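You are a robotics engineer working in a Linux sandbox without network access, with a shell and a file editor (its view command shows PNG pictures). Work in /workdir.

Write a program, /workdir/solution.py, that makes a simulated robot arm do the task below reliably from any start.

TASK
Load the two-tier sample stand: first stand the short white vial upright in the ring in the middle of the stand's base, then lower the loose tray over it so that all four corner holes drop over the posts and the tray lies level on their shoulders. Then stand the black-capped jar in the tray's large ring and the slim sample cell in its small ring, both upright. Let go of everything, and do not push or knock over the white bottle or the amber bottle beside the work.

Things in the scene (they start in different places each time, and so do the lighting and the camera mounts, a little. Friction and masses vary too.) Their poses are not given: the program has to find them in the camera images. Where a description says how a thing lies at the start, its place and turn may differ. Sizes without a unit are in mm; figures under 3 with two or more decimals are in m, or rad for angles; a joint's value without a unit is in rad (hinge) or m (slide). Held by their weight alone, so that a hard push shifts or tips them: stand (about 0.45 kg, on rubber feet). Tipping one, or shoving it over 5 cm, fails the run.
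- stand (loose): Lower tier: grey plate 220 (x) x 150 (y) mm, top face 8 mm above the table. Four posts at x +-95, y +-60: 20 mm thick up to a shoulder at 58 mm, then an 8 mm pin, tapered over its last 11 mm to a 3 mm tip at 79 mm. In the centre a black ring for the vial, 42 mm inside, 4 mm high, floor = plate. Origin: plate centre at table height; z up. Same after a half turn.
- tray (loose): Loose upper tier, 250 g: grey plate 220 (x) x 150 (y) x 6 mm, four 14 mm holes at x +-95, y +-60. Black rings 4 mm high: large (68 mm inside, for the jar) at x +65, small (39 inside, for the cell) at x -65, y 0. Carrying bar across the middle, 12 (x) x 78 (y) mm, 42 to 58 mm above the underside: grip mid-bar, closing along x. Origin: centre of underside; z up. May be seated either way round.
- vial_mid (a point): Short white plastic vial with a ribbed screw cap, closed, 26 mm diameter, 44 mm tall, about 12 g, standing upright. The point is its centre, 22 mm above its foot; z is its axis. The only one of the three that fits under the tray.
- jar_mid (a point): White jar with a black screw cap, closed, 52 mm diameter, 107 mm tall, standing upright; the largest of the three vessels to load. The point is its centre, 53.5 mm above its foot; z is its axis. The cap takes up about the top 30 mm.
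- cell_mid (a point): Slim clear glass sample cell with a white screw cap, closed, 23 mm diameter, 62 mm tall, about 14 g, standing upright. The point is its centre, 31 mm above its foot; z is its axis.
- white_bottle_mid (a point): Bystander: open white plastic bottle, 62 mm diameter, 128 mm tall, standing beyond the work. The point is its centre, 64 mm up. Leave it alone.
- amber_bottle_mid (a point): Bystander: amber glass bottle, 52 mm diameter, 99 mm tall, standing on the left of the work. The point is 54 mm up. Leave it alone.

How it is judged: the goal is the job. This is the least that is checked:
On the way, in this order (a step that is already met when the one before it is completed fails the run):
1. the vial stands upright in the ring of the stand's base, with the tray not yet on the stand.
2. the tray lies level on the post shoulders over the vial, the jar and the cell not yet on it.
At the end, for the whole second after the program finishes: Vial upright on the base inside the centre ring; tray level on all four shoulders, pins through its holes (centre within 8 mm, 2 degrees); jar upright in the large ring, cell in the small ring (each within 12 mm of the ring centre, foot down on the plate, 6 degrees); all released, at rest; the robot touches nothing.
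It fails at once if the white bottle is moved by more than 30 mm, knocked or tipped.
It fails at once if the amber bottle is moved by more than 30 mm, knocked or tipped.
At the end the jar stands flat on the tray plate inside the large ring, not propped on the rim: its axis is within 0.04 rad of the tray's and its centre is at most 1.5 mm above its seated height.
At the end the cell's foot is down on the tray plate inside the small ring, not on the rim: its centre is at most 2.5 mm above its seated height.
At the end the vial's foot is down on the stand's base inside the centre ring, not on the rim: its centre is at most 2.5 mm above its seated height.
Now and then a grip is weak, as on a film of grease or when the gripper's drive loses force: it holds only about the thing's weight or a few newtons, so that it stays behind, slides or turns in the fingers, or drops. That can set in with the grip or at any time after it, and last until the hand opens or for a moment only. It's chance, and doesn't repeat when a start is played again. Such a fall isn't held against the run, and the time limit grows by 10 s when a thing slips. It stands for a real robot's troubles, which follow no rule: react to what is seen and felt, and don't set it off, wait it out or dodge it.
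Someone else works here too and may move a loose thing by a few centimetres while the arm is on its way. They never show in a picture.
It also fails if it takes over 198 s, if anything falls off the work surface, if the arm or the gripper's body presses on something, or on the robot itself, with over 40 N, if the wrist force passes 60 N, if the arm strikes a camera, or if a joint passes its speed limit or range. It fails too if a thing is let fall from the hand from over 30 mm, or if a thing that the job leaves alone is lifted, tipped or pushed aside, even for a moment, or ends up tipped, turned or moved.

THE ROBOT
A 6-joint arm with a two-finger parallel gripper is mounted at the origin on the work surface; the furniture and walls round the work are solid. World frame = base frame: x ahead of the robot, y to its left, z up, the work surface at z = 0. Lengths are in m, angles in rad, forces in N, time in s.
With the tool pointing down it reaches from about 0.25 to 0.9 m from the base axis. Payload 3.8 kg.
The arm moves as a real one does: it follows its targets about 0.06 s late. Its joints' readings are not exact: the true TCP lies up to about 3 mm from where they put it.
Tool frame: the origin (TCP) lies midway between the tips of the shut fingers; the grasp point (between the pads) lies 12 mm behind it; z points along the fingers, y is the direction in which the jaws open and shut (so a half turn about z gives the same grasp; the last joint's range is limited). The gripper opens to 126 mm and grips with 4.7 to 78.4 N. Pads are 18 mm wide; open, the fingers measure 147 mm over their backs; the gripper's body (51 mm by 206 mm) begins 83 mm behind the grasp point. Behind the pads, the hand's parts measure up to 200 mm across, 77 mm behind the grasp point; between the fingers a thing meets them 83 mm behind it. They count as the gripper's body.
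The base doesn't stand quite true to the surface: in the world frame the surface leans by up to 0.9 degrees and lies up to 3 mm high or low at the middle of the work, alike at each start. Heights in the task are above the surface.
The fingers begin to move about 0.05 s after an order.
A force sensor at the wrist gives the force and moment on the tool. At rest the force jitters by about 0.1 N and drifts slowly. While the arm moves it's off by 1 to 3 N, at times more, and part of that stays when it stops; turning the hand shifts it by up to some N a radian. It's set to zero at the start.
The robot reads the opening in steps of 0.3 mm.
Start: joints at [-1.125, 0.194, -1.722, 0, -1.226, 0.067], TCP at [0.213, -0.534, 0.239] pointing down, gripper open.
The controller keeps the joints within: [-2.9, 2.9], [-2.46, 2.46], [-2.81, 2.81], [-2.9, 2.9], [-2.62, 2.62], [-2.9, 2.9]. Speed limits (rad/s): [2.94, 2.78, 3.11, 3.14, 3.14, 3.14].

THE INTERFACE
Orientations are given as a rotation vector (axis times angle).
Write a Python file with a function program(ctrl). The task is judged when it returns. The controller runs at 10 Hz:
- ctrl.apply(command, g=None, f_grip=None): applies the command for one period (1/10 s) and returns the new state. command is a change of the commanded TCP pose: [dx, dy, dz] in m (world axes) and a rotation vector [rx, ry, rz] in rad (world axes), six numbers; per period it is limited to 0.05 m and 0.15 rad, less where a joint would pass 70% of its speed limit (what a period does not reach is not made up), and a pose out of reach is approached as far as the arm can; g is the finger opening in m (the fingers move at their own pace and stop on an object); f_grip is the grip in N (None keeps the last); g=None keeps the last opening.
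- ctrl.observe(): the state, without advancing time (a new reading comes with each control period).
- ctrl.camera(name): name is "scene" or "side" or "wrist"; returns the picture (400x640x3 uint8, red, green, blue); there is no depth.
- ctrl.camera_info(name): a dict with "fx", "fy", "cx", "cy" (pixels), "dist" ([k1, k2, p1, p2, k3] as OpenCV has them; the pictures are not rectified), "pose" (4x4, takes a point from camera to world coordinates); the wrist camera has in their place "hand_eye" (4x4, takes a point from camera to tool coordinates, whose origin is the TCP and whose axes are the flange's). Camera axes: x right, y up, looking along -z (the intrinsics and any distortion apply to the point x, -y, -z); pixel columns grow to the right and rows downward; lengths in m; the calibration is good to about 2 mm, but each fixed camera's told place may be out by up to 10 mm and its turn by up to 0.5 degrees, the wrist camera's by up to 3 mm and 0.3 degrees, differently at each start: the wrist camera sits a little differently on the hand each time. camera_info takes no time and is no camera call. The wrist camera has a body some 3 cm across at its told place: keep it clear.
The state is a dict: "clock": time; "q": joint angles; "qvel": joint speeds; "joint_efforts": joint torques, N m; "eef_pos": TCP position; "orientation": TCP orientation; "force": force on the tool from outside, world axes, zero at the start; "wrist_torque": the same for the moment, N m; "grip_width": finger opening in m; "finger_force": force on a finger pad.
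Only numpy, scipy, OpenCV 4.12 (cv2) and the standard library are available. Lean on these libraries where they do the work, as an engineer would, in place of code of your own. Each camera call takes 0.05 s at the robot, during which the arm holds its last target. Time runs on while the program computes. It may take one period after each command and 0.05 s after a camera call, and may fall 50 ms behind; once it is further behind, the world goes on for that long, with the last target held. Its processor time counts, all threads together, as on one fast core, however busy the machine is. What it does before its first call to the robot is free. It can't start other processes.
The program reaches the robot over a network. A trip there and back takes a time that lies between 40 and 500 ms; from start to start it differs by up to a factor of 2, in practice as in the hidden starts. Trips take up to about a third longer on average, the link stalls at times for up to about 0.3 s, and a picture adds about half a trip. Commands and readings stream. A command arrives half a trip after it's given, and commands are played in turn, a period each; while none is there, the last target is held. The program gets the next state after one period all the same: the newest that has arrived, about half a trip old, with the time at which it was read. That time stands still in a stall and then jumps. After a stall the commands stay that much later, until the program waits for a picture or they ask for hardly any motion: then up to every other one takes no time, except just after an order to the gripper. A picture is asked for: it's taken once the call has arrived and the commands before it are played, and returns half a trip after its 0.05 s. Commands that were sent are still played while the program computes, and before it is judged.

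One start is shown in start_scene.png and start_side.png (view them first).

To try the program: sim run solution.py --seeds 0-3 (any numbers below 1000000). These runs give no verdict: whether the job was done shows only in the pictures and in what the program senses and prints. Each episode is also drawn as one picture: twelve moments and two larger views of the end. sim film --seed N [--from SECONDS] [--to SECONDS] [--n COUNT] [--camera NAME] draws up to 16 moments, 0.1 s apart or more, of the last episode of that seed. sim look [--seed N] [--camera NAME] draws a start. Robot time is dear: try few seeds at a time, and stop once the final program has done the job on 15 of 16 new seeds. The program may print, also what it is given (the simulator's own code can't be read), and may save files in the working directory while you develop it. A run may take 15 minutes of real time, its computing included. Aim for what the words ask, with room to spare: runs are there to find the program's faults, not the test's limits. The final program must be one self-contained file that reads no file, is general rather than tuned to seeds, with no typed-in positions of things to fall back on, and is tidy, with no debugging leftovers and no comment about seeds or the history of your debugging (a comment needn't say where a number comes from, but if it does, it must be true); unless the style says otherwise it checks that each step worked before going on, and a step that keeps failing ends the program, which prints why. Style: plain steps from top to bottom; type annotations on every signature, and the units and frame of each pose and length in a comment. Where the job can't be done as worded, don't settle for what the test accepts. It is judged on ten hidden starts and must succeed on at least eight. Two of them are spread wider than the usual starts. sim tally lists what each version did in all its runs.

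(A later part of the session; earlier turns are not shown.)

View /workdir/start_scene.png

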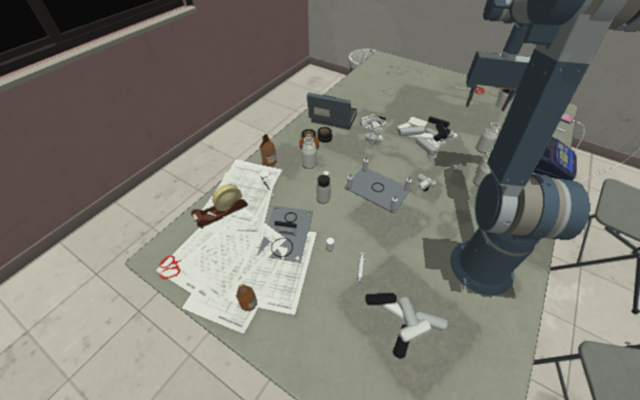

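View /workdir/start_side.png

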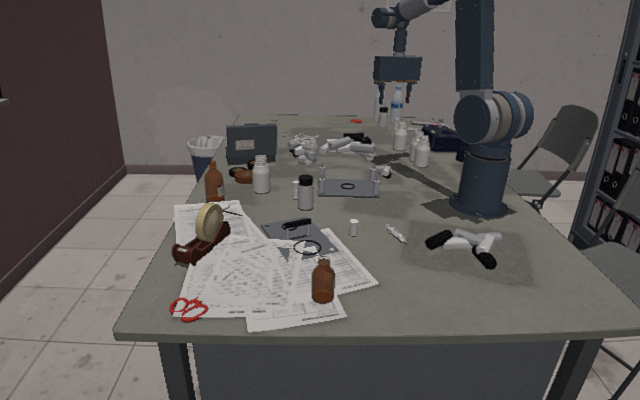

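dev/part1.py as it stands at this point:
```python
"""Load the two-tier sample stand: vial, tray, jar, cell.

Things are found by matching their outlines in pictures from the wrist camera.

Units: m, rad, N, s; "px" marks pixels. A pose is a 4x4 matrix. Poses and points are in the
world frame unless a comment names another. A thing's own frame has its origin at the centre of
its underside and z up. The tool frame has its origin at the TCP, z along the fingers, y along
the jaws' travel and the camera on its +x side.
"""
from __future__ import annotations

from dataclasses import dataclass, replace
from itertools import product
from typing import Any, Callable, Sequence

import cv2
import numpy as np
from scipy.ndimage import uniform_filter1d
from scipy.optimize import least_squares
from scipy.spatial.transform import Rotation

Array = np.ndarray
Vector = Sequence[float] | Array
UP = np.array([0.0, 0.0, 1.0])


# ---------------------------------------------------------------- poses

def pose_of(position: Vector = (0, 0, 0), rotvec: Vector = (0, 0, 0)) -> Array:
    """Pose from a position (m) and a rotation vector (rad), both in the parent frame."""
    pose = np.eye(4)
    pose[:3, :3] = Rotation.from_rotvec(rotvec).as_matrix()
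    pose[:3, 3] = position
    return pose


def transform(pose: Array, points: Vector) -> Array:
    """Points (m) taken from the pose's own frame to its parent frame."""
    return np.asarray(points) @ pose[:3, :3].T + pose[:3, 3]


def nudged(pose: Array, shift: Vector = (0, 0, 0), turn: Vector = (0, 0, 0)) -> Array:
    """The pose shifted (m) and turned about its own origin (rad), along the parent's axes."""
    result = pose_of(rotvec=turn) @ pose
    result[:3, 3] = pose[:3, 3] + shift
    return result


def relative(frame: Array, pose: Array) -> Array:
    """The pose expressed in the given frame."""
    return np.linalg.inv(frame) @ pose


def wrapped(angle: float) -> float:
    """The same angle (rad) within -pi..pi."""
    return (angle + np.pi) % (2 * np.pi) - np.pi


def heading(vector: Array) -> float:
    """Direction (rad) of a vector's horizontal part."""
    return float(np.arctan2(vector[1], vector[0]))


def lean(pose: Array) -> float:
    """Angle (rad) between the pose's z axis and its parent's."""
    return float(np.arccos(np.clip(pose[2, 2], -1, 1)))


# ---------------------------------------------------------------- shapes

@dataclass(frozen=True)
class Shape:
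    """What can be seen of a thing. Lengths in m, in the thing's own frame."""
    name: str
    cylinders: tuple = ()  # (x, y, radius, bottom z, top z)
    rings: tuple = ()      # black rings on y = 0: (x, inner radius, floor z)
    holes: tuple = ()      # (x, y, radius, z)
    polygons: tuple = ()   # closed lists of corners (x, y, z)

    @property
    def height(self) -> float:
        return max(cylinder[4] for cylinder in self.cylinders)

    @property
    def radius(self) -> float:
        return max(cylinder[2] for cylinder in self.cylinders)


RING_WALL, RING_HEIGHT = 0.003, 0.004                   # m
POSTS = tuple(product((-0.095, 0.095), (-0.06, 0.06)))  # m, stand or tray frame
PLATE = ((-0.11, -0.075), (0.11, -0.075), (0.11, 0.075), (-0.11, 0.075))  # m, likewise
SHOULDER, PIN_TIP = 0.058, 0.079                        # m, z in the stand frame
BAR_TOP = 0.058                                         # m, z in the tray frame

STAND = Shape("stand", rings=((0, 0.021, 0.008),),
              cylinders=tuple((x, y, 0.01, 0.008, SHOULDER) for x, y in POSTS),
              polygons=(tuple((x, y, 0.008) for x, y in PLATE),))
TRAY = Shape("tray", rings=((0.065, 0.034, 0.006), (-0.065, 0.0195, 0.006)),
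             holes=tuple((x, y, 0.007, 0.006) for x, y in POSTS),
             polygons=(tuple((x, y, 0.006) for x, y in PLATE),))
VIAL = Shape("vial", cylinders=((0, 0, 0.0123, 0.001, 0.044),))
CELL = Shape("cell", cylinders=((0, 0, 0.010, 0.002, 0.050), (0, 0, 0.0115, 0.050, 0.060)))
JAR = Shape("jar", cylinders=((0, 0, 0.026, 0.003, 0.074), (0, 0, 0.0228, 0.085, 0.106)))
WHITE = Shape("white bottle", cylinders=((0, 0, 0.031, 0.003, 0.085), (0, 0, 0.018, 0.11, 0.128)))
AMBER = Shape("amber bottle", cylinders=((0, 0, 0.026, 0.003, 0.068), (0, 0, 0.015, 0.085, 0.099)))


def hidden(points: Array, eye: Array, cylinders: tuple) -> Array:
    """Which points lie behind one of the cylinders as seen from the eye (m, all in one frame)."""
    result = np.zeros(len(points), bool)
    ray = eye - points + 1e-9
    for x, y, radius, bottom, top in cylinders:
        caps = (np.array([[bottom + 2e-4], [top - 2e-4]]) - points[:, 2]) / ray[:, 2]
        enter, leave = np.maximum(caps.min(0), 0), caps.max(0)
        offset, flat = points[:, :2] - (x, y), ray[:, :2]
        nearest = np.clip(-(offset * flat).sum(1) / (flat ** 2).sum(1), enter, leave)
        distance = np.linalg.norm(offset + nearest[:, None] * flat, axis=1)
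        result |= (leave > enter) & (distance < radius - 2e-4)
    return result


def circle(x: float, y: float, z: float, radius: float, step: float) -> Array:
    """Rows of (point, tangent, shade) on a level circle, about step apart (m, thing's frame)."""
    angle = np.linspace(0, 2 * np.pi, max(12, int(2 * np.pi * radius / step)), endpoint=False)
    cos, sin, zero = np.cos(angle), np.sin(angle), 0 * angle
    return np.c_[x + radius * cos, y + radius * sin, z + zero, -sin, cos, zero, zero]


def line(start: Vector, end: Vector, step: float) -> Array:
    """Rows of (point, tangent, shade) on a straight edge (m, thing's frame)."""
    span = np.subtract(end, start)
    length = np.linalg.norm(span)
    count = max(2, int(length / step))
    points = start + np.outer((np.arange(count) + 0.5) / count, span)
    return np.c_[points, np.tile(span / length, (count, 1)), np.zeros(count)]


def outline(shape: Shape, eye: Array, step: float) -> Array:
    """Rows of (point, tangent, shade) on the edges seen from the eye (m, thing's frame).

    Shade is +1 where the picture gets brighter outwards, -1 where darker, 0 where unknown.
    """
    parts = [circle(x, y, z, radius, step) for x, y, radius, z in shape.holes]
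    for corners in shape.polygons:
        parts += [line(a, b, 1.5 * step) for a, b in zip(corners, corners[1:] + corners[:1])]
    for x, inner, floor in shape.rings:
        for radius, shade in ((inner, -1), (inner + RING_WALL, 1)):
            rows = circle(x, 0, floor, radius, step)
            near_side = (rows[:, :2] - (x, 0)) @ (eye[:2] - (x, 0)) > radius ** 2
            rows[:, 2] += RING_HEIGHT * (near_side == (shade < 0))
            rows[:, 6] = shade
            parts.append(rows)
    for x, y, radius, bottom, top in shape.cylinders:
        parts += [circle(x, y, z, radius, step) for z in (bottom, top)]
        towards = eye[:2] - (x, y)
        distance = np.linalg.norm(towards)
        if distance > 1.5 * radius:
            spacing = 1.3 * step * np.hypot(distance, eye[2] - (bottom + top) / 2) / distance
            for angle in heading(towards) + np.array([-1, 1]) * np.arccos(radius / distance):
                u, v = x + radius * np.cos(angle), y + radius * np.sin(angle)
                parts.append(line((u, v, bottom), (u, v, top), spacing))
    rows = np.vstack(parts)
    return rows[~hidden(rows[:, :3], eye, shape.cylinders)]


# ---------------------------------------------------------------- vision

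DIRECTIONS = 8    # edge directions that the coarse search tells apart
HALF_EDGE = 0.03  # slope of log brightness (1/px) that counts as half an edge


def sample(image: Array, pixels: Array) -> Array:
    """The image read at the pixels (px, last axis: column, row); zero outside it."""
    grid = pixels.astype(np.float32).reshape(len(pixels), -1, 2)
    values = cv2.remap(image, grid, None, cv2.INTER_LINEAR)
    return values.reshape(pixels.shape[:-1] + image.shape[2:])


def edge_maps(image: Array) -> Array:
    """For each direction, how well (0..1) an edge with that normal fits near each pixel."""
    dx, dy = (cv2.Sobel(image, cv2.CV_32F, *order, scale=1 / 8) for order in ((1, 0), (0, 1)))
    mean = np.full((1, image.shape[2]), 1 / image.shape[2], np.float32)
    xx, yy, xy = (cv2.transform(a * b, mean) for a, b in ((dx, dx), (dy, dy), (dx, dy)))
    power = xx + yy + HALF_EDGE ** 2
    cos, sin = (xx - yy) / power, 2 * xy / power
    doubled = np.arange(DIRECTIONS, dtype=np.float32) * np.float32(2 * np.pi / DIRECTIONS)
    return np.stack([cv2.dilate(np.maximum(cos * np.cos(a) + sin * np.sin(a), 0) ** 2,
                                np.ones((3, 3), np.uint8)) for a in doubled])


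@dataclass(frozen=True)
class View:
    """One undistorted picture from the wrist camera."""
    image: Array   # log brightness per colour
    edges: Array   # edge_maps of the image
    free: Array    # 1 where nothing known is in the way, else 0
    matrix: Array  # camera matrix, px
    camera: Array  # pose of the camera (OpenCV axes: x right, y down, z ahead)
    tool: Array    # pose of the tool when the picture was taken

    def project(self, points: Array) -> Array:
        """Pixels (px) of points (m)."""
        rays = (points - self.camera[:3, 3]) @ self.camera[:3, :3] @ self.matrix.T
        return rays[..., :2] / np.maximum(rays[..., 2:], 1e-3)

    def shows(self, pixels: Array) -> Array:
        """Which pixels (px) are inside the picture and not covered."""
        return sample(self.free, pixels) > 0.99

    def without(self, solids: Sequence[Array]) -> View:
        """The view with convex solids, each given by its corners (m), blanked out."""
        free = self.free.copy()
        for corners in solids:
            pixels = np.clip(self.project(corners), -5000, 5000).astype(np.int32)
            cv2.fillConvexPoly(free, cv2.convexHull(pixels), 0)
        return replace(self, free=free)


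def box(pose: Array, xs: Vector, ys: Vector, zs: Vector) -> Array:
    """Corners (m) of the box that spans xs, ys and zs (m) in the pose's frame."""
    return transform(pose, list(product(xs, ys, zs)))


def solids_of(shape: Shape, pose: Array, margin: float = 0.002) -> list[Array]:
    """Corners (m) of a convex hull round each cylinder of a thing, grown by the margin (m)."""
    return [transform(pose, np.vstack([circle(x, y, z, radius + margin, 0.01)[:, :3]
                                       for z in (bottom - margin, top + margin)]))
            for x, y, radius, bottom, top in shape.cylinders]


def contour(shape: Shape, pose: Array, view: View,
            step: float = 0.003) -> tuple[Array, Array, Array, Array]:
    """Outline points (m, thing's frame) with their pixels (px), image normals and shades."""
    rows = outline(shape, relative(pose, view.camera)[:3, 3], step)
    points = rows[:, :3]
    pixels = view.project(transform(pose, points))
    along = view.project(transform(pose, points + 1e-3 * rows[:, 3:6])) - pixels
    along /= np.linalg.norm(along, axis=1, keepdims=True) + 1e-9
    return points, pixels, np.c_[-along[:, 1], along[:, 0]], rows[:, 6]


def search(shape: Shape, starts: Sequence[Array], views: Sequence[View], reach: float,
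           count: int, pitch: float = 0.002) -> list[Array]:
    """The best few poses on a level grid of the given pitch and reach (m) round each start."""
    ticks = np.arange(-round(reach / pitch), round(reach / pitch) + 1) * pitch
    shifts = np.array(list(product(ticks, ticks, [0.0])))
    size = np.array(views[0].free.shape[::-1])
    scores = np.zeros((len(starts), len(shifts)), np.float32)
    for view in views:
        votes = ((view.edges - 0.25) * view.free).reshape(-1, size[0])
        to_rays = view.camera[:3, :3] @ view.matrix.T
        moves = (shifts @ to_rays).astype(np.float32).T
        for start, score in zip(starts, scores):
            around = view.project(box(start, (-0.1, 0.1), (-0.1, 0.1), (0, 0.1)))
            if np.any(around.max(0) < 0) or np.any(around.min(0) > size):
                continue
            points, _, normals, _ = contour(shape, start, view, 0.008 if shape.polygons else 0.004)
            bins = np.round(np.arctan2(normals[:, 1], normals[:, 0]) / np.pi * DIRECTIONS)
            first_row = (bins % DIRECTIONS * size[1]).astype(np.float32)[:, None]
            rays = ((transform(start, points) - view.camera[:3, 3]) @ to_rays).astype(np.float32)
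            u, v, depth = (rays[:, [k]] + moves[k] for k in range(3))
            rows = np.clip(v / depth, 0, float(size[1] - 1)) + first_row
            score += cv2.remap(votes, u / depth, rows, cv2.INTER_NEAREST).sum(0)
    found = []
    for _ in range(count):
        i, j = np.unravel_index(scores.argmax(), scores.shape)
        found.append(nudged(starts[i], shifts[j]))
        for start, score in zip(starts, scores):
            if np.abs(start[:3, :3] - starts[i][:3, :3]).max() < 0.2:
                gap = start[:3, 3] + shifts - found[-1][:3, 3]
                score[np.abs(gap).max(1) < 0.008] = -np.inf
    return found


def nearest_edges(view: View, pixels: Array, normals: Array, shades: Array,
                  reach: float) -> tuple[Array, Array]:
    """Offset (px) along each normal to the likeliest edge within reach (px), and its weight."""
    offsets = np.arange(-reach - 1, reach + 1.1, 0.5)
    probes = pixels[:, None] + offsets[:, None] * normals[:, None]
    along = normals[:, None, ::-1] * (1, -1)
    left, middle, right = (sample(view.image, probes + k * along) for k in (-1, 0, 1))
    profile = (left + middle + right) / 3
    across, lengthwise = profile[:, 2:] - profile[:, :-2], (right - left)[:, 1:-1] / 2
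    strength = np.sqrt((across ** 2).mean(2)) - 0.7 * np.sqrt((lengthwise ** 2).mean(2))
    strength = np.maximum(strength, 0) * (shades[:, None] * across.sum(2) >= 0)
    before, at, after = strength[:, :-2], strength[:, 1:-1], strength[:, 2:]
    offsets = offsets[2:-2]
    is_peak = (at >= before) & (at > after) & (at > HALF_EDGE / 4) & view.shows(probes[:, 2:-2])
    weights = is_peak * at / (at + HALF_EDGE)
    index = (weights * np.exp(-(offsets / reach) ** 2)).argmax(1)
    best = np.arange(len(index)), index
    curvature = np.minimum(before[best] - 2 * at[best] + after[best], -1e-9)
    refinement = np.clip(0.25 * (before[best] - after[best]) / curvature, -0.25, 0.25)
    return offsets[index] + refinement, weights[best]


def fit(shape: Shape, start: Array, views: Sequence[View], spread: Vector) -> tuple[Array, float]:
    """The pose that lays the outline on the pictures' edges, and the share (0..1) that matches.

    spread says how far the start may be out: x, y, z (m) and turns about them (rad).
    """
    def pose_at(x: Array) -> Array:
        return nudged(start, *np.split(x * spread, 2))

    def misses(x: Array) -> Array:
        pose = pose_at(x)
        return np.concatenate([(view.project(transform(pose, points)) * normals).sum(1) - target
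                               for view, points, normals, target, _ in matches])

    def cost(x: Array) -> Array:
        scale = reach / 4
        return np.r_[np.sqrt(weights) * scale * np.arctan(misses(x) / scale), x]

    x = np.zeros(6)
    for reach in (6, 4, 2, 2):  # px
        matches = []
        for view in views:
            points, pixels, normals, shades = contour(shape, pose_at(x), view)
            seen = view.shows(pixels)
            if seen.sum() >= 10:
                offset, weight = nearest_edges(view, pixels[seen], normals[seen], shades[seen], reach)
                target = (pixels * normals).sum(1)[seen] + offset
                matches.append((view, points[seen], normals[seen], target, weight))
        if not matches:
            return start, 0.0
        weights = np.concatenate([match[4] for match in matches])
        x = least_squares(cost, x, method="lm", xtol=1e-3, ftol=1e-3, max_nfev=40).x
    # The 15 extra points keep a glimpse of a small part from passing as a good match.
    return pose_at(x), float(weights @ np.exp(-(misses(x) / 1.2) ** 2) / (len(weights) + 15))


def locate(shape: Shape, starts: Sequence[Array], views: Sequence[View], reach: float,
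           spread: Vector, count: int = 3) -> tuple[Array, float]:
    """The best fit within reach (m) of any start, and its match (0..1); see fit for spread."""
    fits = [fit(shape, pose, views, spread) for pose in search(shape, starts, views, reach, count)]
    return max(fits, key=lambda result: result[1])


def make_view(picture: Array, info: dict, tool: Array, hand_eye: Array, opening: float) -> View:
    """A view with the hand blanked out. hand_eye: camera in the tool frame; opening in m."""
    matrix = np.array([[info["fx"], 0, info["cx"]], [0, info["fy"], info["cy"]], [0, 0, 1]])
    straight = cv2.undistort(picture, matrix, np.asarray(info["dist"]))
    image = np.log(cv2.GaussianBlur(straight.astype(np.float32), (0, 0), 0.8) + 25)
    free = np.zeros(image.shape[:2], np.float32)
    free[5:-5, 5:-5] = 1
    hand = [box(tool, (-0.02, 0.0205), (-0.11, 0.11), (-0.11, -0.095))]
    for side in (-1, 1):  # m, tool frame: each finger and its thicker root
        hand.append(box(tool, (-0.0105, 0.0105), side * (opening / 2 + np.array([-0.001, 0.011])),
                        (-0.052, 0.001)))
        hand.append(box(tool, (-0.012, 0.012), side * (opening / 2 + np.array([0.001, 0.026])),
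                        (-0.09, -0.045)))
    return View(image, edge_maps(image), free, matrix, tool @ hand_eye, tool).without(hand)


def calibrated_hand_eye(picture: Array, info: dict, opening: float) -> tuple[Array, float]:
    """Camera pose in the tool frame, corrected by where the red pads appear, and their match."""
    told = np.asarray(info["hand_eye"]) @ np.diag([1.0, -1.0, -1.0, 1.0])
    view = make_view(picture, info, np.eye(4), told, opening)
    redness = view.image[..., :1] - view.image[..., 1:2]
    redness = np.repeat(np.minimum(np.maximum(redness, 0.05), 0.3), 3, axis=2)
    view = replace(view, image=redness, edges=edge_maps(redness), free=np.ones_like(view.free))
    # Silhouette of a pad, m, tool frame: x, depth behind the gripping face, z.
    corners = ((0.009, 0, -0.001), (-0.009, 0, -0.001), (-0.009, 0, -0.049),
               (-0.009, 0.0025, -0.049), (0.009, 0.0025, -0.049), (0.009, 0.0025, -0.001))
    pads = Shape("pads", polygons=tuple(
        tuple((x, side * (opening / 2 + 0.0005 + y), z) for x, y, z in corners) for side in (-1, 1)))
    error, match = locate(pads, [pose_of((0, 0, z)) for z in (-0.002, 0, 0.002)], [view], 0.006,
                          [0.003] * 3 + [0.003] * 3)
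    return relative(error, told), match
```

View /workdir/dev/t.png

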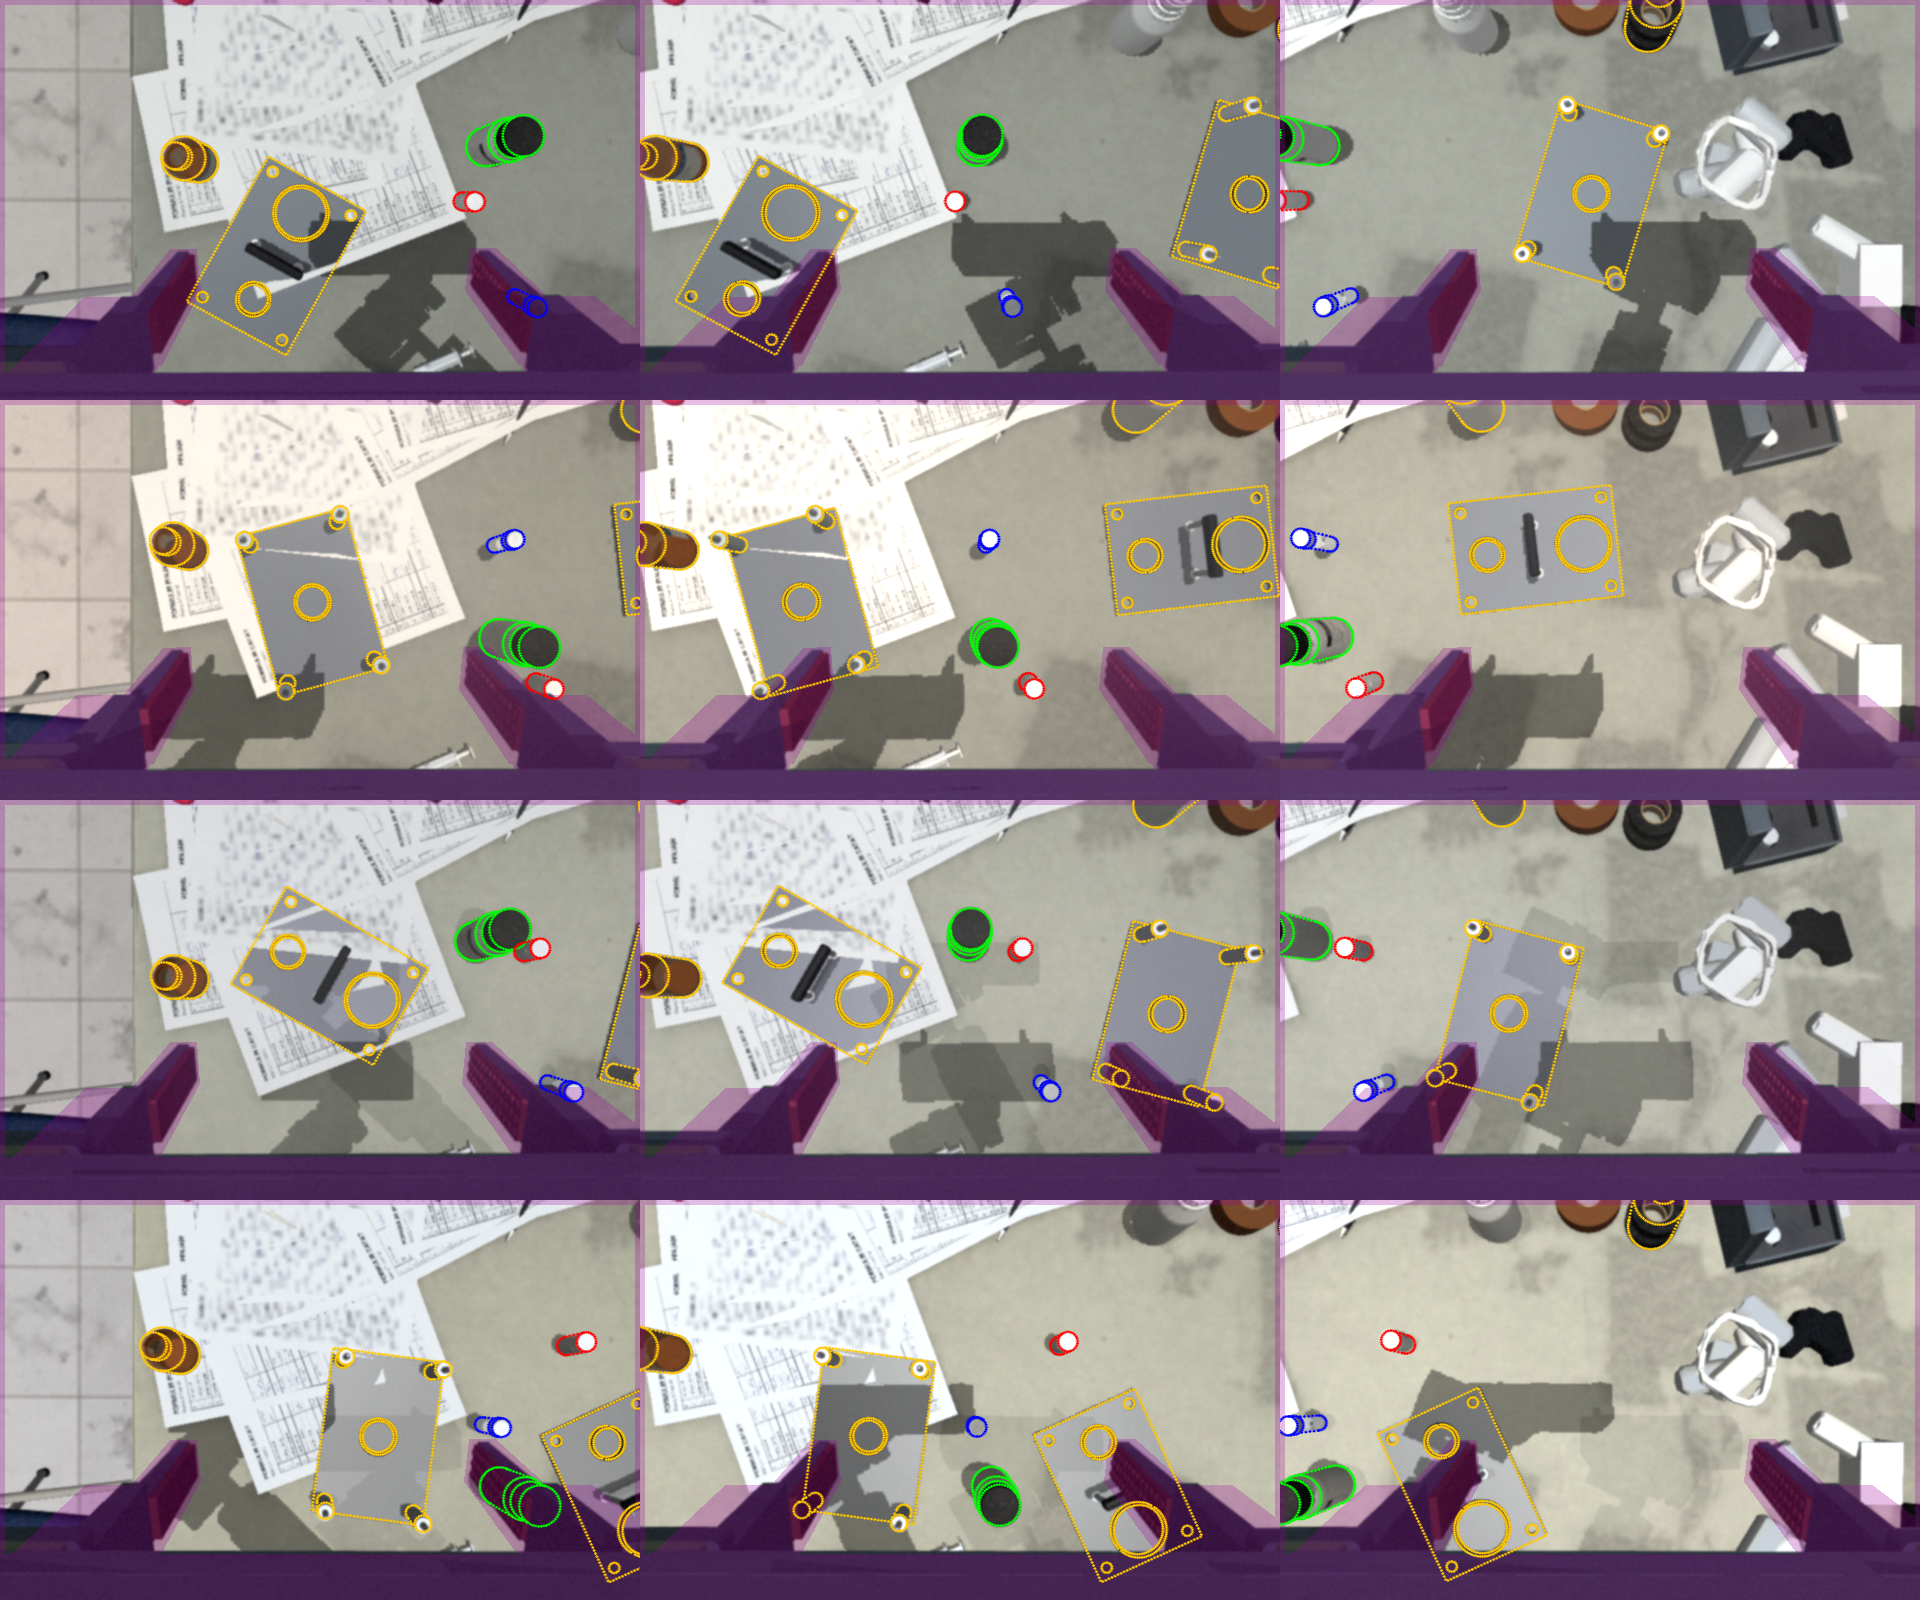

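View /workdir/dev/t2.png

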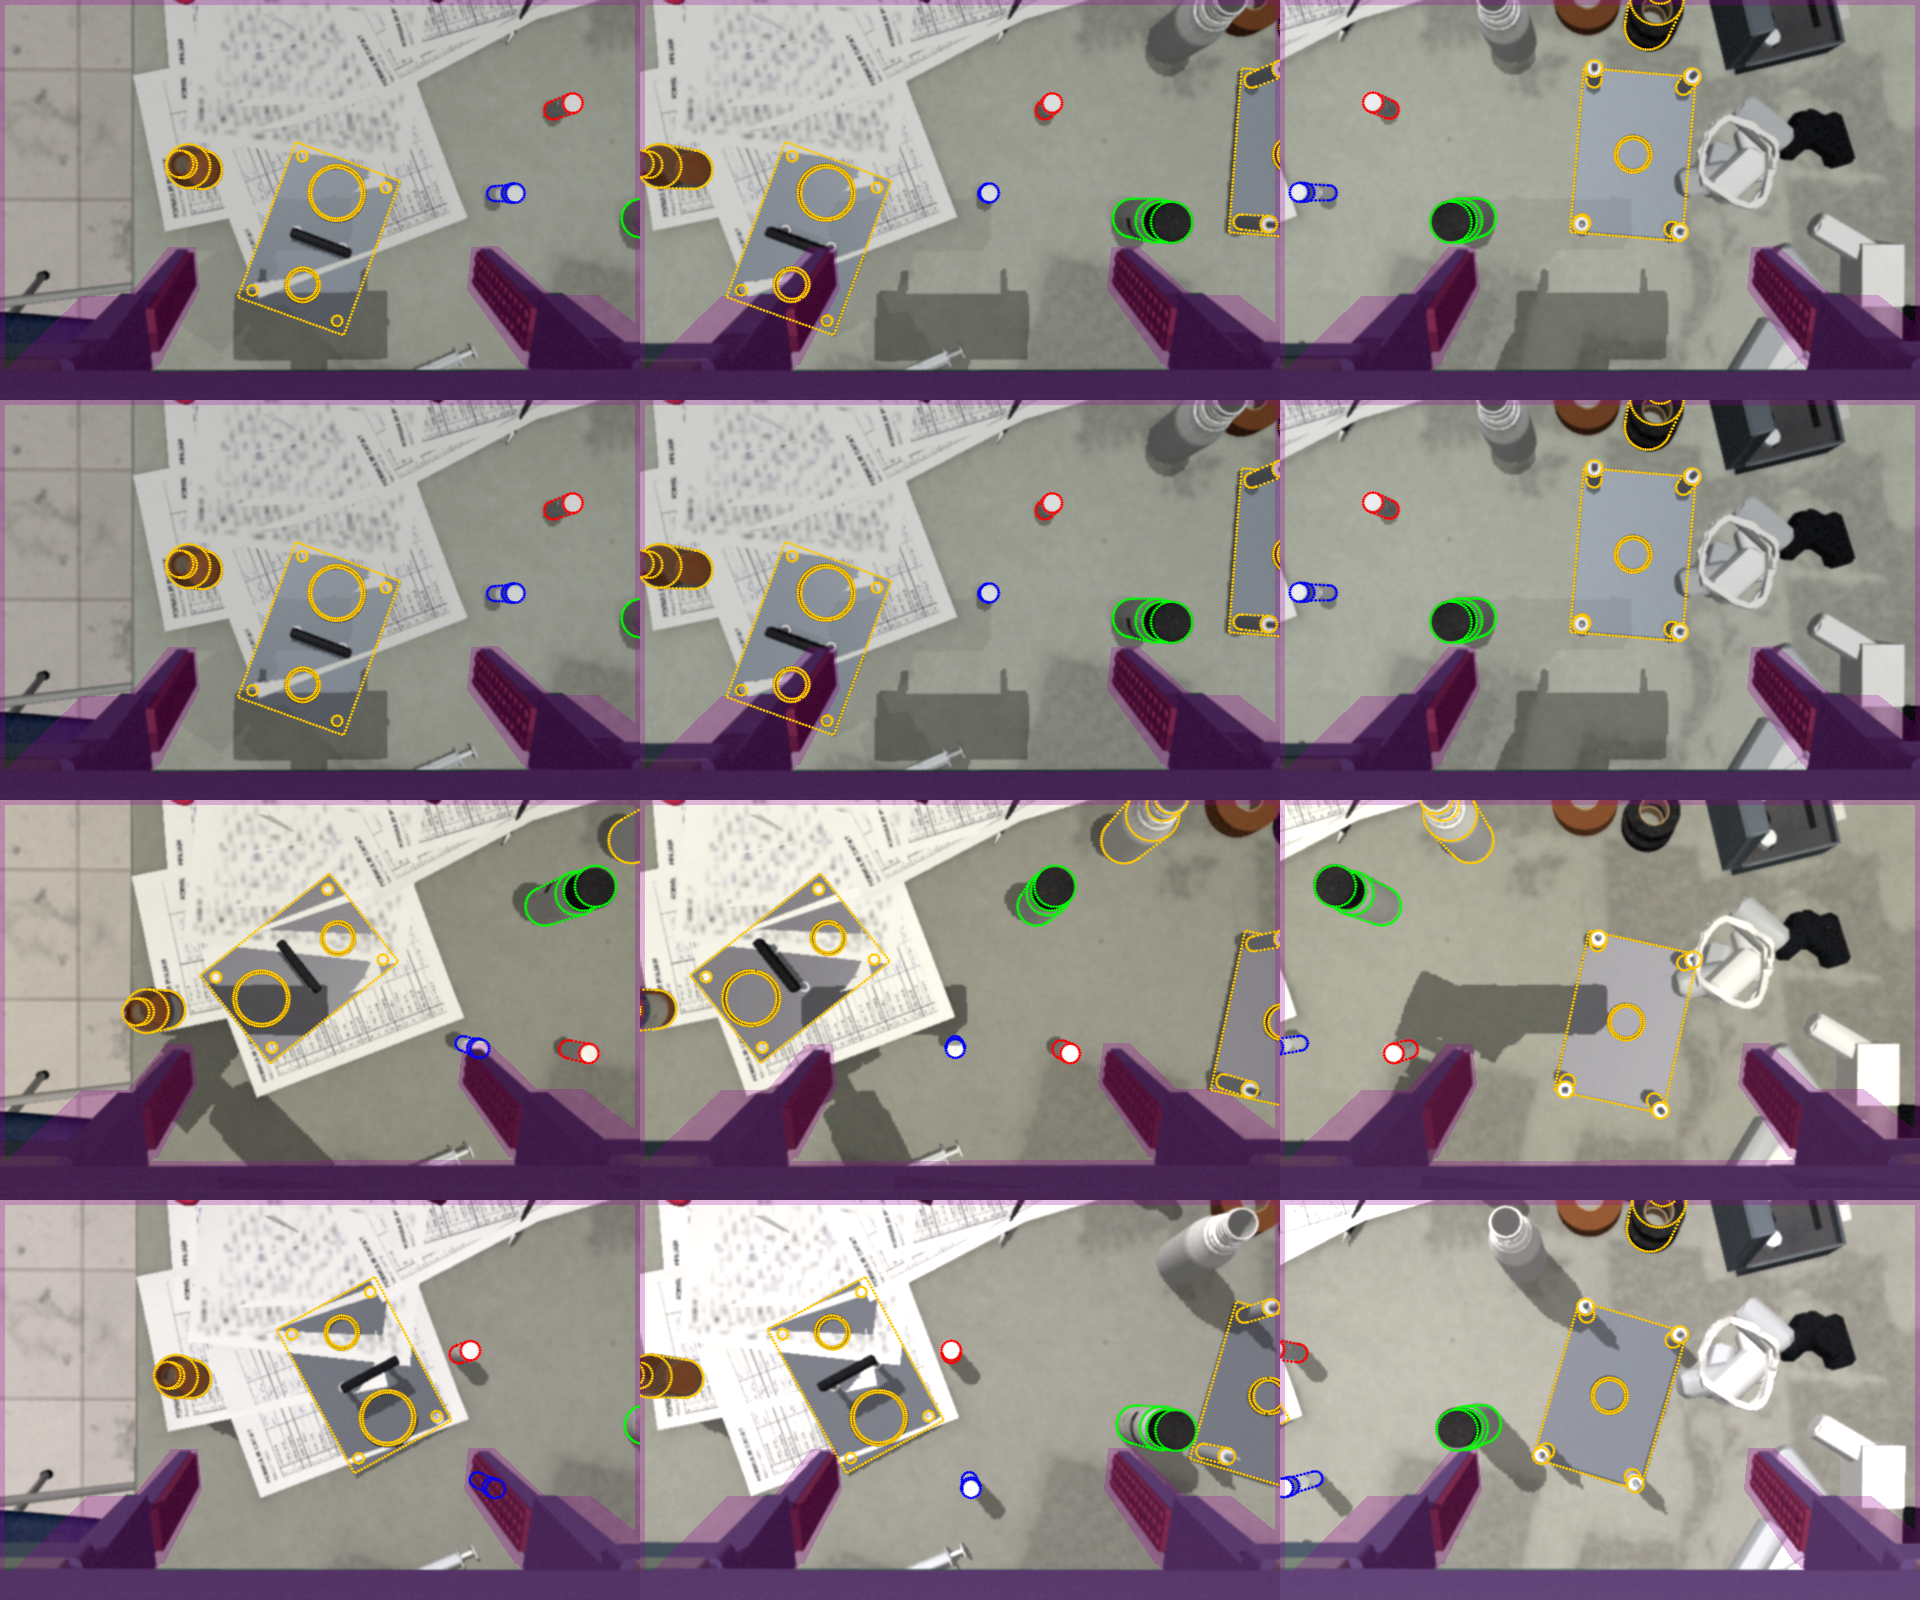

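```bash
cd /workdir/dev; sed -i 's/- 0.7 \* np.sqrt((lengthwise/- 1.3 * np.sqrt((lengthwise/; s/return np.r_\[np.sqrt(weights) \* scale/return np.r_[0.5 * np.sqrt(weights) * scale/' part1.py
cat > part2.py <<'E'


# ---------------------------------------------------------------- arm

PERIOD = 0.1                        # s
FAST, CAREFUL, CREEP = 0.35, 0.07, 0.01  # m/s
TURN_RATE = 1.1                     # rad/s
DOWN = pose_of(rotvec=(np.pi, 0, 0))


class StepFailed(Exception):
    """A step did not work; the message says why."""


def pointing_down(position: Vector, yaw: float, pitch: float = 0.0) -> Array:
    """Tool pose with the camera towards yaw (rad); pitch (rad) leans the hand that way too."""
    return pose_of(position, (0, 0, yaw)) @ pose_of(rotvec=(0, pitch, 0)) @ DOWN


def coordinates(tool: Array) -> Array:
    """x, y, z (m), yaw, pitch, roll (rad) of a tool pose, with the yaw the last joint can reach."""
    yaw, pitch, roll = Rotation.from_matrix((tool @ DOWN)[:3, :3]).as_euler("ZYX")
    azimuth = heading(tool[:3, 3])
    return np.r_[tool[:3, 3], azimuth + wrapped(yaw - azimuth), pitch, roll]


def wrist_can_reach(tool: Array) -> bool:
    """Whether the last joint stays well inside its range."""
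    return abs(coordinates(tool)[3] - heading(tool[:3, 3])) < 2.55


class Arm:
    """The robot: smooth moves, the gripper and the wrist camera."""

    def __init__(self, ctrl: Any) -> None:
        self.ctrl = ctrl
        self.info = ctrl.camera_info("wrist")
        picture = ctrl.camera("wrist")
        self.state = ctrl.observe()
        self.target = self.tool  # the commanded tool pose
        self.hand_eye, match = calibrated_hand_eye(picture, self.info, self.opening)  # tool frame
        if match < 0.2:
            raise StepFailed("the wrist camera does not see the finger pads")
        self.order: tuple[float | None, float | None] = (None, None)  # opening m, grip N

    @property
    def tool(self) -> Array:
        """The measured tool pose."""
        return pose_of(self.state["eef_pos"], self.state["orientation"])

    @property
    def opening(self) -> float:
        """The measured finger opening, m."""
        return float(self.state["grip_width"])

    def command(self, tool: Array) -> None:
        """Spend one period going to a tool pose."""
        turn = Rotation.from_matrix(tool[:3, :3] @ self.target[:3, :3].T).as_rotvec()
        self.state = self.ctrl.apply(np.r_[tool[:3, 3] - self.target[:3, 3], turn], *self.order)
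        self.target, self.order = tool, (None, None)

    def hold(self, seconds: float) -> None:
        for _ in range(round(seconds / PERIOD)):
            self.command(self.target)

    def move(self, waypoints: Sequence[Array], speed: float = FAST,
             stop: Callable[[], bool] = bool) -> bool:
        """Pass through tool poses at a speed (m/s), rounding the corners. False if stopped."""
        knots = np.array([coordinates(tool) for tool in (self.target, *waypoints)])
        legs = np.diff(knots, axis=0)
        durations = np.maximum(np.linalg.norm(legs[:, :3], axis=1) / speed,
                               np.linalg.norm(legs[:, 3:], axis=1) / TURN_RATE)
        times = np.r_[0, np.cumsum(durations + 1e-6)]
        window = 5 if speed > CAREFUL else 3  # periods over which the speed changes
        clock = np.arange(1 - window // 2, np.ceil(times[-1] / PERIOD) + window // 2 + 1) * PERIOD
        path = np.array([np.interp(clock, times, column) for column in knots.T]).T
        path = uniform_filter1d(np.vstack([knots[0], path]), window, axis=0, mode="nearest")[1:]
        for row in path:
            self.command(pose_of(row[:3], Rotation.from_euler("ZYX", row[3:]).as_rotvec()) @ DOWN)
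            if stop():
                return False
        return True

    def feel_towards(self, tool: Array, speed: float, limit: float) -> bool:
        """Move to a tool pose at a speed (m/s); True if a force over the limit (N) ends the move."""
        resting = np.array(self.state["force"])

        def touched() -> bool:
            return np.linalg.norm(self.state["force"] - resting) > limit

        if not self.move([tool], speed, touched):
            return True
        for _ in range(15):  # the readings lag behind the commands
            if touched() or np.linalg.norm(self.tool[:3, 3] - tool[:3, 3]) < 0.0015:
                break
            self.hold(PERIOD)
        return touched()

    def close(self, force: float) -> None:
        """Close the fingers with a grip (N) and wait until they have stopped."""
        start = self.opening
        self.order = (0.0, force)
        for _ in range(30):
            before = self.state
            self.hold(PERIOD)
            if (self.state["clock"] > before["clock"] and self.opening < start - 0.003
                    and abs(self.opening - before["grip_width"]) < 0.0002):
                break

    def look(self) -> View:
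        """Let the arm come to rest and take a wrist picture."""
        self.hold(0.2)
        picture = self.ctrl.camera("wrist")
        self.state = self.ctrl.observe()
        for _ in range(10):  # after a stall of the link the newest reading may still be an old one
            if np.abs(self.state["qvel"]).max() < 0.03:
                break
            self.hold(PERIOD)
        if np.linalg.norm(self.tool[:3, 3] - self.target[:3, 3]) > 0.006:
            self.target = self.tool  # the controller cut a command short
        return make_view(picture, self.info, self.tool, self.hand_eye, self.opening)


# ---------------------------------------------------------------- what stands where

Scene = dict[Shape, Array]  # last known pose of each thing that is not in the hand

VESSELS = (JAR, VIAL, CELL)
GOOD_MATCH = 0.3
# How far a pose may be out before a fit: x, y, z (m) and turns about them (rad).
STANDING = (0.01, 0.01, 0.001, 0.001, 0.001, 0.001)
FLAT = (0.01, 0.01, 0.004, 0.004, 0.004, 0.05)
# The hand as boxes (m, tool frame: x, y, z ranges); y counts outwards from a gripping face.
FINGER = (((-0.01, 0.01), (0, 0.011), (-0.05, 0)), ((-0.015, 0.015), (0, 0.035), (-0.1, -0.045)))
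BODY = ((-0.026, 0.026), (-0.103, 0.103), (-0.3, -0.089))
CAMERA_AND_SIGHT = ((0, 0.105), (-0.018, 0.018), (-0.3, -0.06))


def solids(shape: Shape, pose: Array) -> list[Array]:
    """Corners (m) of convex solids round the parts of a thing that stand up from the table."""
    if shape is TRAY:
        return [box(pose, (-0.008, 0.008), (-0.041, 0.041), (0.006, BAR_TOP))]
    pins = [box(pose, (x - 0.005, x + 0.005), (y - 0.005, y + 0.005), (SHOULDER, PIN_TIP))
            for x, y in POSTS if shape is STAND]
    return solids_of(shape, pose) + pins


def obstacles(scene: Scene, *ignored: Shape) -> Array:
    """Points (m) on the things in the scene."""
    hulls = [hull for shape, pose in scene.items() if shape not in ignored
             for hull in solids(shape, pose)]
    return np.vstack([np.vstack([hull, (hull + np.roll(hull, 2, 0)) / 2]) for hull in hulls])


def uncovered(view: View, scene: Scene, wanted: Shape) -> View:
    """The view with everything but the wanted thing blanked out."""
    return view.without([hull for shape, pose in scene.items() if shape is not wanted
                         for hull in solids(shape, pose)])


def clearance(tool: Array, opening: float, points: Array) -> float:
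    """Least distance (m) from the hand, at a finger opening (m), to the points (m)."""
    local = transform(np.linalg.inv(tool), points)
    folded = np.c_[local[:, 0], np.abs(local[:, 1]) - opening / 2, local[:, 2]]
    parts = [(folded, part) for part in FINGER] + [(local, BODY), (local, CAMERA_AND_SIGHT)]
    return min(np.linalg.norm(at - np.clip(at, *np.transpose(part)), axis=1).min()
               for at, part in parts)


def best_tool_pose(arm: Arm, options: Sequence[Array], opening: float, points: Array) -> Array:
    """Of the tool poses, one that keeps clear of the points (m) with little turning."""
    yaw = coordinates(arm.target)[3]

    def merit(tool: Array) -> float:
        turning = abs(coordinates(tool)[3] - yaw) + abs(coordinates(tool)[3] - heading(tool[:3, 3])) / 2
        return min(clearance(tool, opening, points), 0.025) - 0.001 * turning

    return max(filter(wrist_can_reach, options), key=merit)


def survey(arm: Arm) -> Scene:
    """Photograph the table in front of the robot and find everything on it."""
    stops = [pointing_down((0.55, y, 0.36), -np.pi / 2, -0.15) for y in np.linspace(-0.3, 0.42, 5)]
    arm.move([nudged(arm.target, (0, 0, 0.12)), stops[0]])
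    views = [arm.look()]
    for tool in stops[1:]:
        arm.move([tool])
        views.append(arm.look())
    tiles = [pose_of((x, y, 0)) for x in np.arange(0.34, 0.9, 0.12) for y in np.arange(-0.36, 0.65, 0.12)]
    scene: Scene = {}
    for shape in (TRAY, STAND):
        x, inner, floor = shape.rings[0]
        rings = search(Shape("ring", rings=((0, inner, floor),)), tiles, views, 0.06, 2, 0.003)
        starts = [ring @ pose_of(rotvec=(0, 0, yaw)) @ pose_of((-x, 0, 0))
                  for ring in rings for yaw in np.arange(0, 2 * np.pi if x else np.pi, 0.06)]
        scene[shape], match = locate(shape, starts, views, 0.002, FLAT, 2)
        print(shape.name, np.round(scene[shape][:3, 3], 4), round(match, 2))
        if match < GOOD_MATCH:
            raise StepFailed(f"the {shape.name} is nowhere to be seen")
    tiles = [nudged(tile, UP * table_height(scene, tile[:3, 3])) for tile in tiles]
    for shape in (*VESSELS, WHITE, AMBER):
        pose, match = locate(shape, tiles, [uncovered(view, scene, shape) for view in views], 0.06, STANDING)
        print(shape.name, np.round(pose[:3, 3], 4), round(match, 2))
        scene[shape] = pose
    return scene


def table_height(scene: Scene, point: Array) -> float:
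    a, b = scene[STAND][:3, 3], scene[TRAY][:3, 3]
    return float(a[2] + (b - a)[2] * (point - a)[:2] @ (b - a)[:2] / ((b - a)[:2] @ (b - a)[:2]))


def track(shape: Shape, view: View, scene: Scene, spread: Vector) -> float:
    """Update a thing's pose from a close view, allowing for a shove. Returns the shift (m)."""
    view, last = uncovered(view, scene, shape), scene[shape]
    turns = np.arange(-0.36, 0.37, 0.04) if shape.polygons else [0]
    pose, match = fit(shape, last, [view], spread)
    m0 = match
    if match < 0.5:
        pose, match = max((pose, match), locate(shape, [nudged(last, turn=UP * turn) for turn in turns],
                                                [view], 0.06, spread), key=lambda result: result[1])
    print("  track", shape.name, np.round((pose - last)[:3, 3] * 1000, 1), round(np.degrees(wrapped(heading(pose[:, 0]) - heading(last[:, 0]))), 2), np.round(np.degrees(pose[:2, 2]), 2), round(m0, 2), round(match, 2))
    if match < GOOD_MATCH:
        raise StepFailed(f"the {shape.name} is not where it was")
    scene[shape] = pose
    return float(np.linalg.norm((pose - last)[:2, 3]))


# ---------------------------------------------------------------- steps

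@dataclass(frozen=True)
class Handling:
    """How a thing is gripped. Heights in m, in the thing's own frame."""
    width: float   # m, between the pads
    depth: float   # height of the TCP
    top: float     # height of the thing
    reach: float   # m, horizontal radius of the thing
    firm: float    # N, grip for carrying
    gentle: float  # N, grip for setting down: the thing slides before forces grow


HANDLING = {VIAL: Handling(0.026, 0.022, 0.044, 0.013, 15, 7),
            TRAY: Handling(0.012, 0.028, BAR_TOP, 0.134, 40, 12),
            JAR: Handling(0.052, 0.063, 0.107, 0.026, 30, 10),
            CELL: Handling(0.023, 0.032, 0.062, 0.012, 15, 7)}
FINGER_ROOM = 0.026  # m, added to the opening round a thing


def travel(arm: Arm, scene: Scene, goal: Array, load: Shape | None = None) -> None:
    """Up, across and down to a tool pose, with the hand and its load clear of everything."""
    start, end = arm.target[:3, 3], goal[:3, 3]
    points, path = obstacles(scene), (end - start)[:2]
    share = np.clip((points - start)[:, :2] @ path / (path @ path + 1e-9), 0, 1)
    distance = np.linalg.norm((points - start)[:, :2] - np.outer(share, path), axis=1)
    reach, hang = (HANDLING[load].reach, HANDLING[load].depth) if load else (0, 0)
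    # 5 cm to the side allows for things having been moved, 3 cm above for rounded corners.
    height = max(start[2], end[2],
                 points[distance < max(reach, 0.05) + 0.05, 2].max(initial=0.03) + hang + 0.03,
                 points[distance < 0.16, 2].max(initial=0) - 0.06)
    waypoints = [nudged(tool, UP * (height - tool[2, 3])) for tool in (arm.target, goal)] + [goal]
    if not arm.move(waypoints, FAST, lambda: load is not None and not holding(arm, load)):
        raise StepFailed(f"the {load.name} slipped out of the fingers")


def holding(arm: Arm, shape: Shape) -> bool:
    return 0.6 * HANDLING[shape].width < arm.opening < HANDLING[shape].width + 0.005


def pick(arm: Arm, scene: Scene, shape: Shape) -> Array:
    """Grip a thing from above. Returns its pose in the tool frame."""
    handling = HANDLING[shape]
    opening = handling.width + FINGER_ROOM
    yaws = (-np.pi / 2, np.pi / 2) if shape is TRAY else np.arange(0, 2 * np.pi, np.pi / 18)
    grips = [pointing_down(UP * handling.depth, yaw) for yaw in yaws]  # thing's frame
    arm.order = (opening, handling.firm)
    for _ in range(3):
        grasp = best_tool_pose(arm, [scene[shape] @ grip for grip in grips], opening, obstacles(scene, shape))
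        grip = relative(scene[shape], grasp)
        travel(arm, scene, nudged(grasp, UP * (handling.top - handling.depth + 0.035)))
        if track(shape, arm.look(), scene, FLAT if shape is TRAY else STANDING) < 0.008:
            break
    else:
        raise StepFailed(f"the {shape.name} does not stay put")
    grasp = scene[shape] @ grip
    arm.move([nudged(grasp, UP * (handling.top - handling.depth + 0.01))], CAREFUL)
    if arm.feel_towards(grasp, CAREFUL, 10):
        raise StepFailed(f"the fingers met something on the way down to the {shape.name}")
    arm.close(handling.firm)
    print("  gripped", shape.name, arm.state["clock"], arm.opening, arm.state["finger_force"])
    if not holding(arm, shape):
        raise StepFailed(f"the fingers closed to {arm.opening * 1000:.0f} mm, not on the {shape.name}")
    return relative(arm.tool, scene.pop(shape))


def pose_in_hand(shape: Shape, view: View, expected: Array) -> Array:
    """Pose of the held thing in the tool frame, measured near the expected one (tool frame)."""
    local = replace(view, camera=relative(view.tool, view.camera), tool=np.eye(4))
    spread = (0.002, 0.002, 0.004, 0.01, 0.02, 0.02) if shape is TRAY else (0.001, 0.001, 0.002, 0.002, 0.01, 0.001)
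    pose, match = fit(shape, expected, [local], spread)
    print("  inhand", shape.name, np.round((pose - expected)[:3, 3] * 1000, 1), np.round(pose[:3, 3] * 1000, 1), np.round(np.degrees(Rotation.from_matrix(pose[:3, :3] @ expected[:3, :3].T).as_rotvec()), 2), round(match, 2))
    return pose


def place(arm: Arm, scene: Scene, shape: Shape, held: Array, base: Shape, seat: Array) -> None:
    """Set the held thing (pose in the tool frame) on its seat (pose in the base's frame)."""
    handling = HANDLING[shape]
    opening = handling.width + FINGER_ROOM
    yaws = (0, np.pi) if shape is TRAY else np.arange(0, 2 * np.pi, np.pi / 18)
    options = [scene[base] @ seat @ pose_of(rotvec=UP * yaw) @ np.linalg.inv(held) for yaw in yaws]
    goal = best_tool_pose(arm, options, opening, obstacles(scene))
    seat = relative(scene[base], goal @ held)
    above = {VIAL: 0.03, TRAY: 0.06}.get(shape, 0.07)
    back = -0.03 * goal[:3, 0] if shape is TRAY else 0
    travel(arm, scene, nudged(goal, UP * above + back), shape)
    view = arm.look()
    held = pose_in_hand(shape, view, held)
    cover = [box(view.tool @ held, (-0.112, 0.112), (-0.077, 0.077), (0, 0.006))] if shape is TRAY else solids(shape, view.tool @ held)
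    track(base, view.without(cover), scene, (0.01, 0.01, 0.001, 0.001, 0.001, 0.05) if shape is TRAY else FLAT)
    goal = scene[base] @ seat @ np.linalg.inv(held)
    arm.order = (None, handling.gentle)
    arm.move([nudged(goal, UP * (0.03 if shape is TRAY else 0.025))], 0.12)
    print("  near", arm.state["clock"])
    if arm.feel_towards(nudged(goal, UP * 0.004), 0.03, 7):
        raise StepFailed("early contact")
    touched = arm.feel_towards(nudged(goal, UP * -0.003), CREEP, 3)
    print("  touched", touched, arm.state["clock"], np.round((arm.tool - goal)[:3, 3] * 1000, 1))
    arm.order = (opening, None)
    arm.hold(0.5)
    scene[shape] = scene[base] @ seat
    arm.move([nudged(arm.target, UP * (handling.top - handling.depth + 0.035))], 0.15)
    view = arm.look()
    track(shape, view, scene, FLAT if shape is TRAY else STANDING)
    if shape is not TRAY:
        track(base, view, scene, FLAT)
    print("  result", np.round(relative(scene[base] @ seat, scene[shape])[:3, 3] * 1000, 1), arm.state["clock"])


def program(ctrl: Any) -> None:
    cv2.setNumThreads(1)
    try:
        arm = Arm(ctrl)
        scene = survey(arm)
        for shape, base, seat in ((VIAL, STAND, (0, 0, 0.008)), (TRAY, STAND, (0, 0, SHOULDER)),
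                                  (JAR, TRAY, (0.065, 0, 0.006)), (CELL, TRAY, (-0.065, 0, 0.006))):
            place(arm, scene, shape, pick(arm, scene, shape), base, pose_of(seat))
    except StepFailed as failure:
        print(f"Stopped: {failure}")
E
cat > rec.py <<'E'


_program = program
def program(ctrl):
    import pickle
    class Rec:
        log=[]; pics=[]
        def apply(s,c,g=None,f=None):
            st=ctrl.apply(c,g,f); s.log.append((np.array(c),g,f,st)); return st
        def observe(s): return ctrl.observe()
        def camera_info(s,n): return ctrl.camera_info(n)
        def camera(s,n):
            im=ctrl.camera(n); s.pics.append((n,im,ctrl.observe(),ctrl.camera_info(n))); return im
    r=Rec(); key='%d'%abs(ctrl.camera_info('scene')['pose'][0,3]*1e6); print('KEY',key)
    try: _program(r)
    finally: pickle.dump((r.pics,r.log),open(f'dev/k_{key}.pkl','wb'))
E
cat > run.sh <<'E'
#!/bin/bash
cd /workdir; cat dev/part1.py dev/part2.py > solution.py; cat solution.py $EXTRA dev/rec.py > dev/devsol.py
sim run dev/devsol.py --seeds $1 > dev/last.txt; cat dev/last.txt
awk '/^seed [0-9]+:/{s=$2; sub(":","",s)} /KEY/{system("mv dev/k_"$2".pkl dev/r_"s".pkl")}' dev/last.txt
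E
chmod +x run.sh; time ./run.sh 0
```

```text
seed 0: ran (21.02 s, 3.48 s of it while the program computed)
  peaks (forces smoothed over 0.04 s; joint_speed as a share of its limit): {'wrist_N': 3.16, 'joint_speed': 0.4}
  printed:
    KEY 196780
    tray [0.4782 0.435  0.0036] 0.7
    stand [ 0.5591 -0.2108 -0.0017] 0.57
    jar [0.6232 0.1554 0.001 ] 0.45
    vial [0.5502 0.1849 0.002 ] 0.45
    cell [0.4213 0.1151 0.001 ] 0.48
    white bottle [ 7.78e-01 -5.50e-02 -4.00e-04] 0.36
    amber bottle [0.6013 0.537  0.0039] 0.43
      track vial [-2.5  2.2  0. ] -0.0 [-0. -0.] 0.38 0.38
      gripped vial 19.1167 0.024637 14.990335898755944
    Stopped: the vial slipped out of the fingers
seed 0 drawn, picture: /workdir/pics/film_17_0.png
1 run

real	0m42.600s
user	0m0.045s
sys	0m0.018s
```

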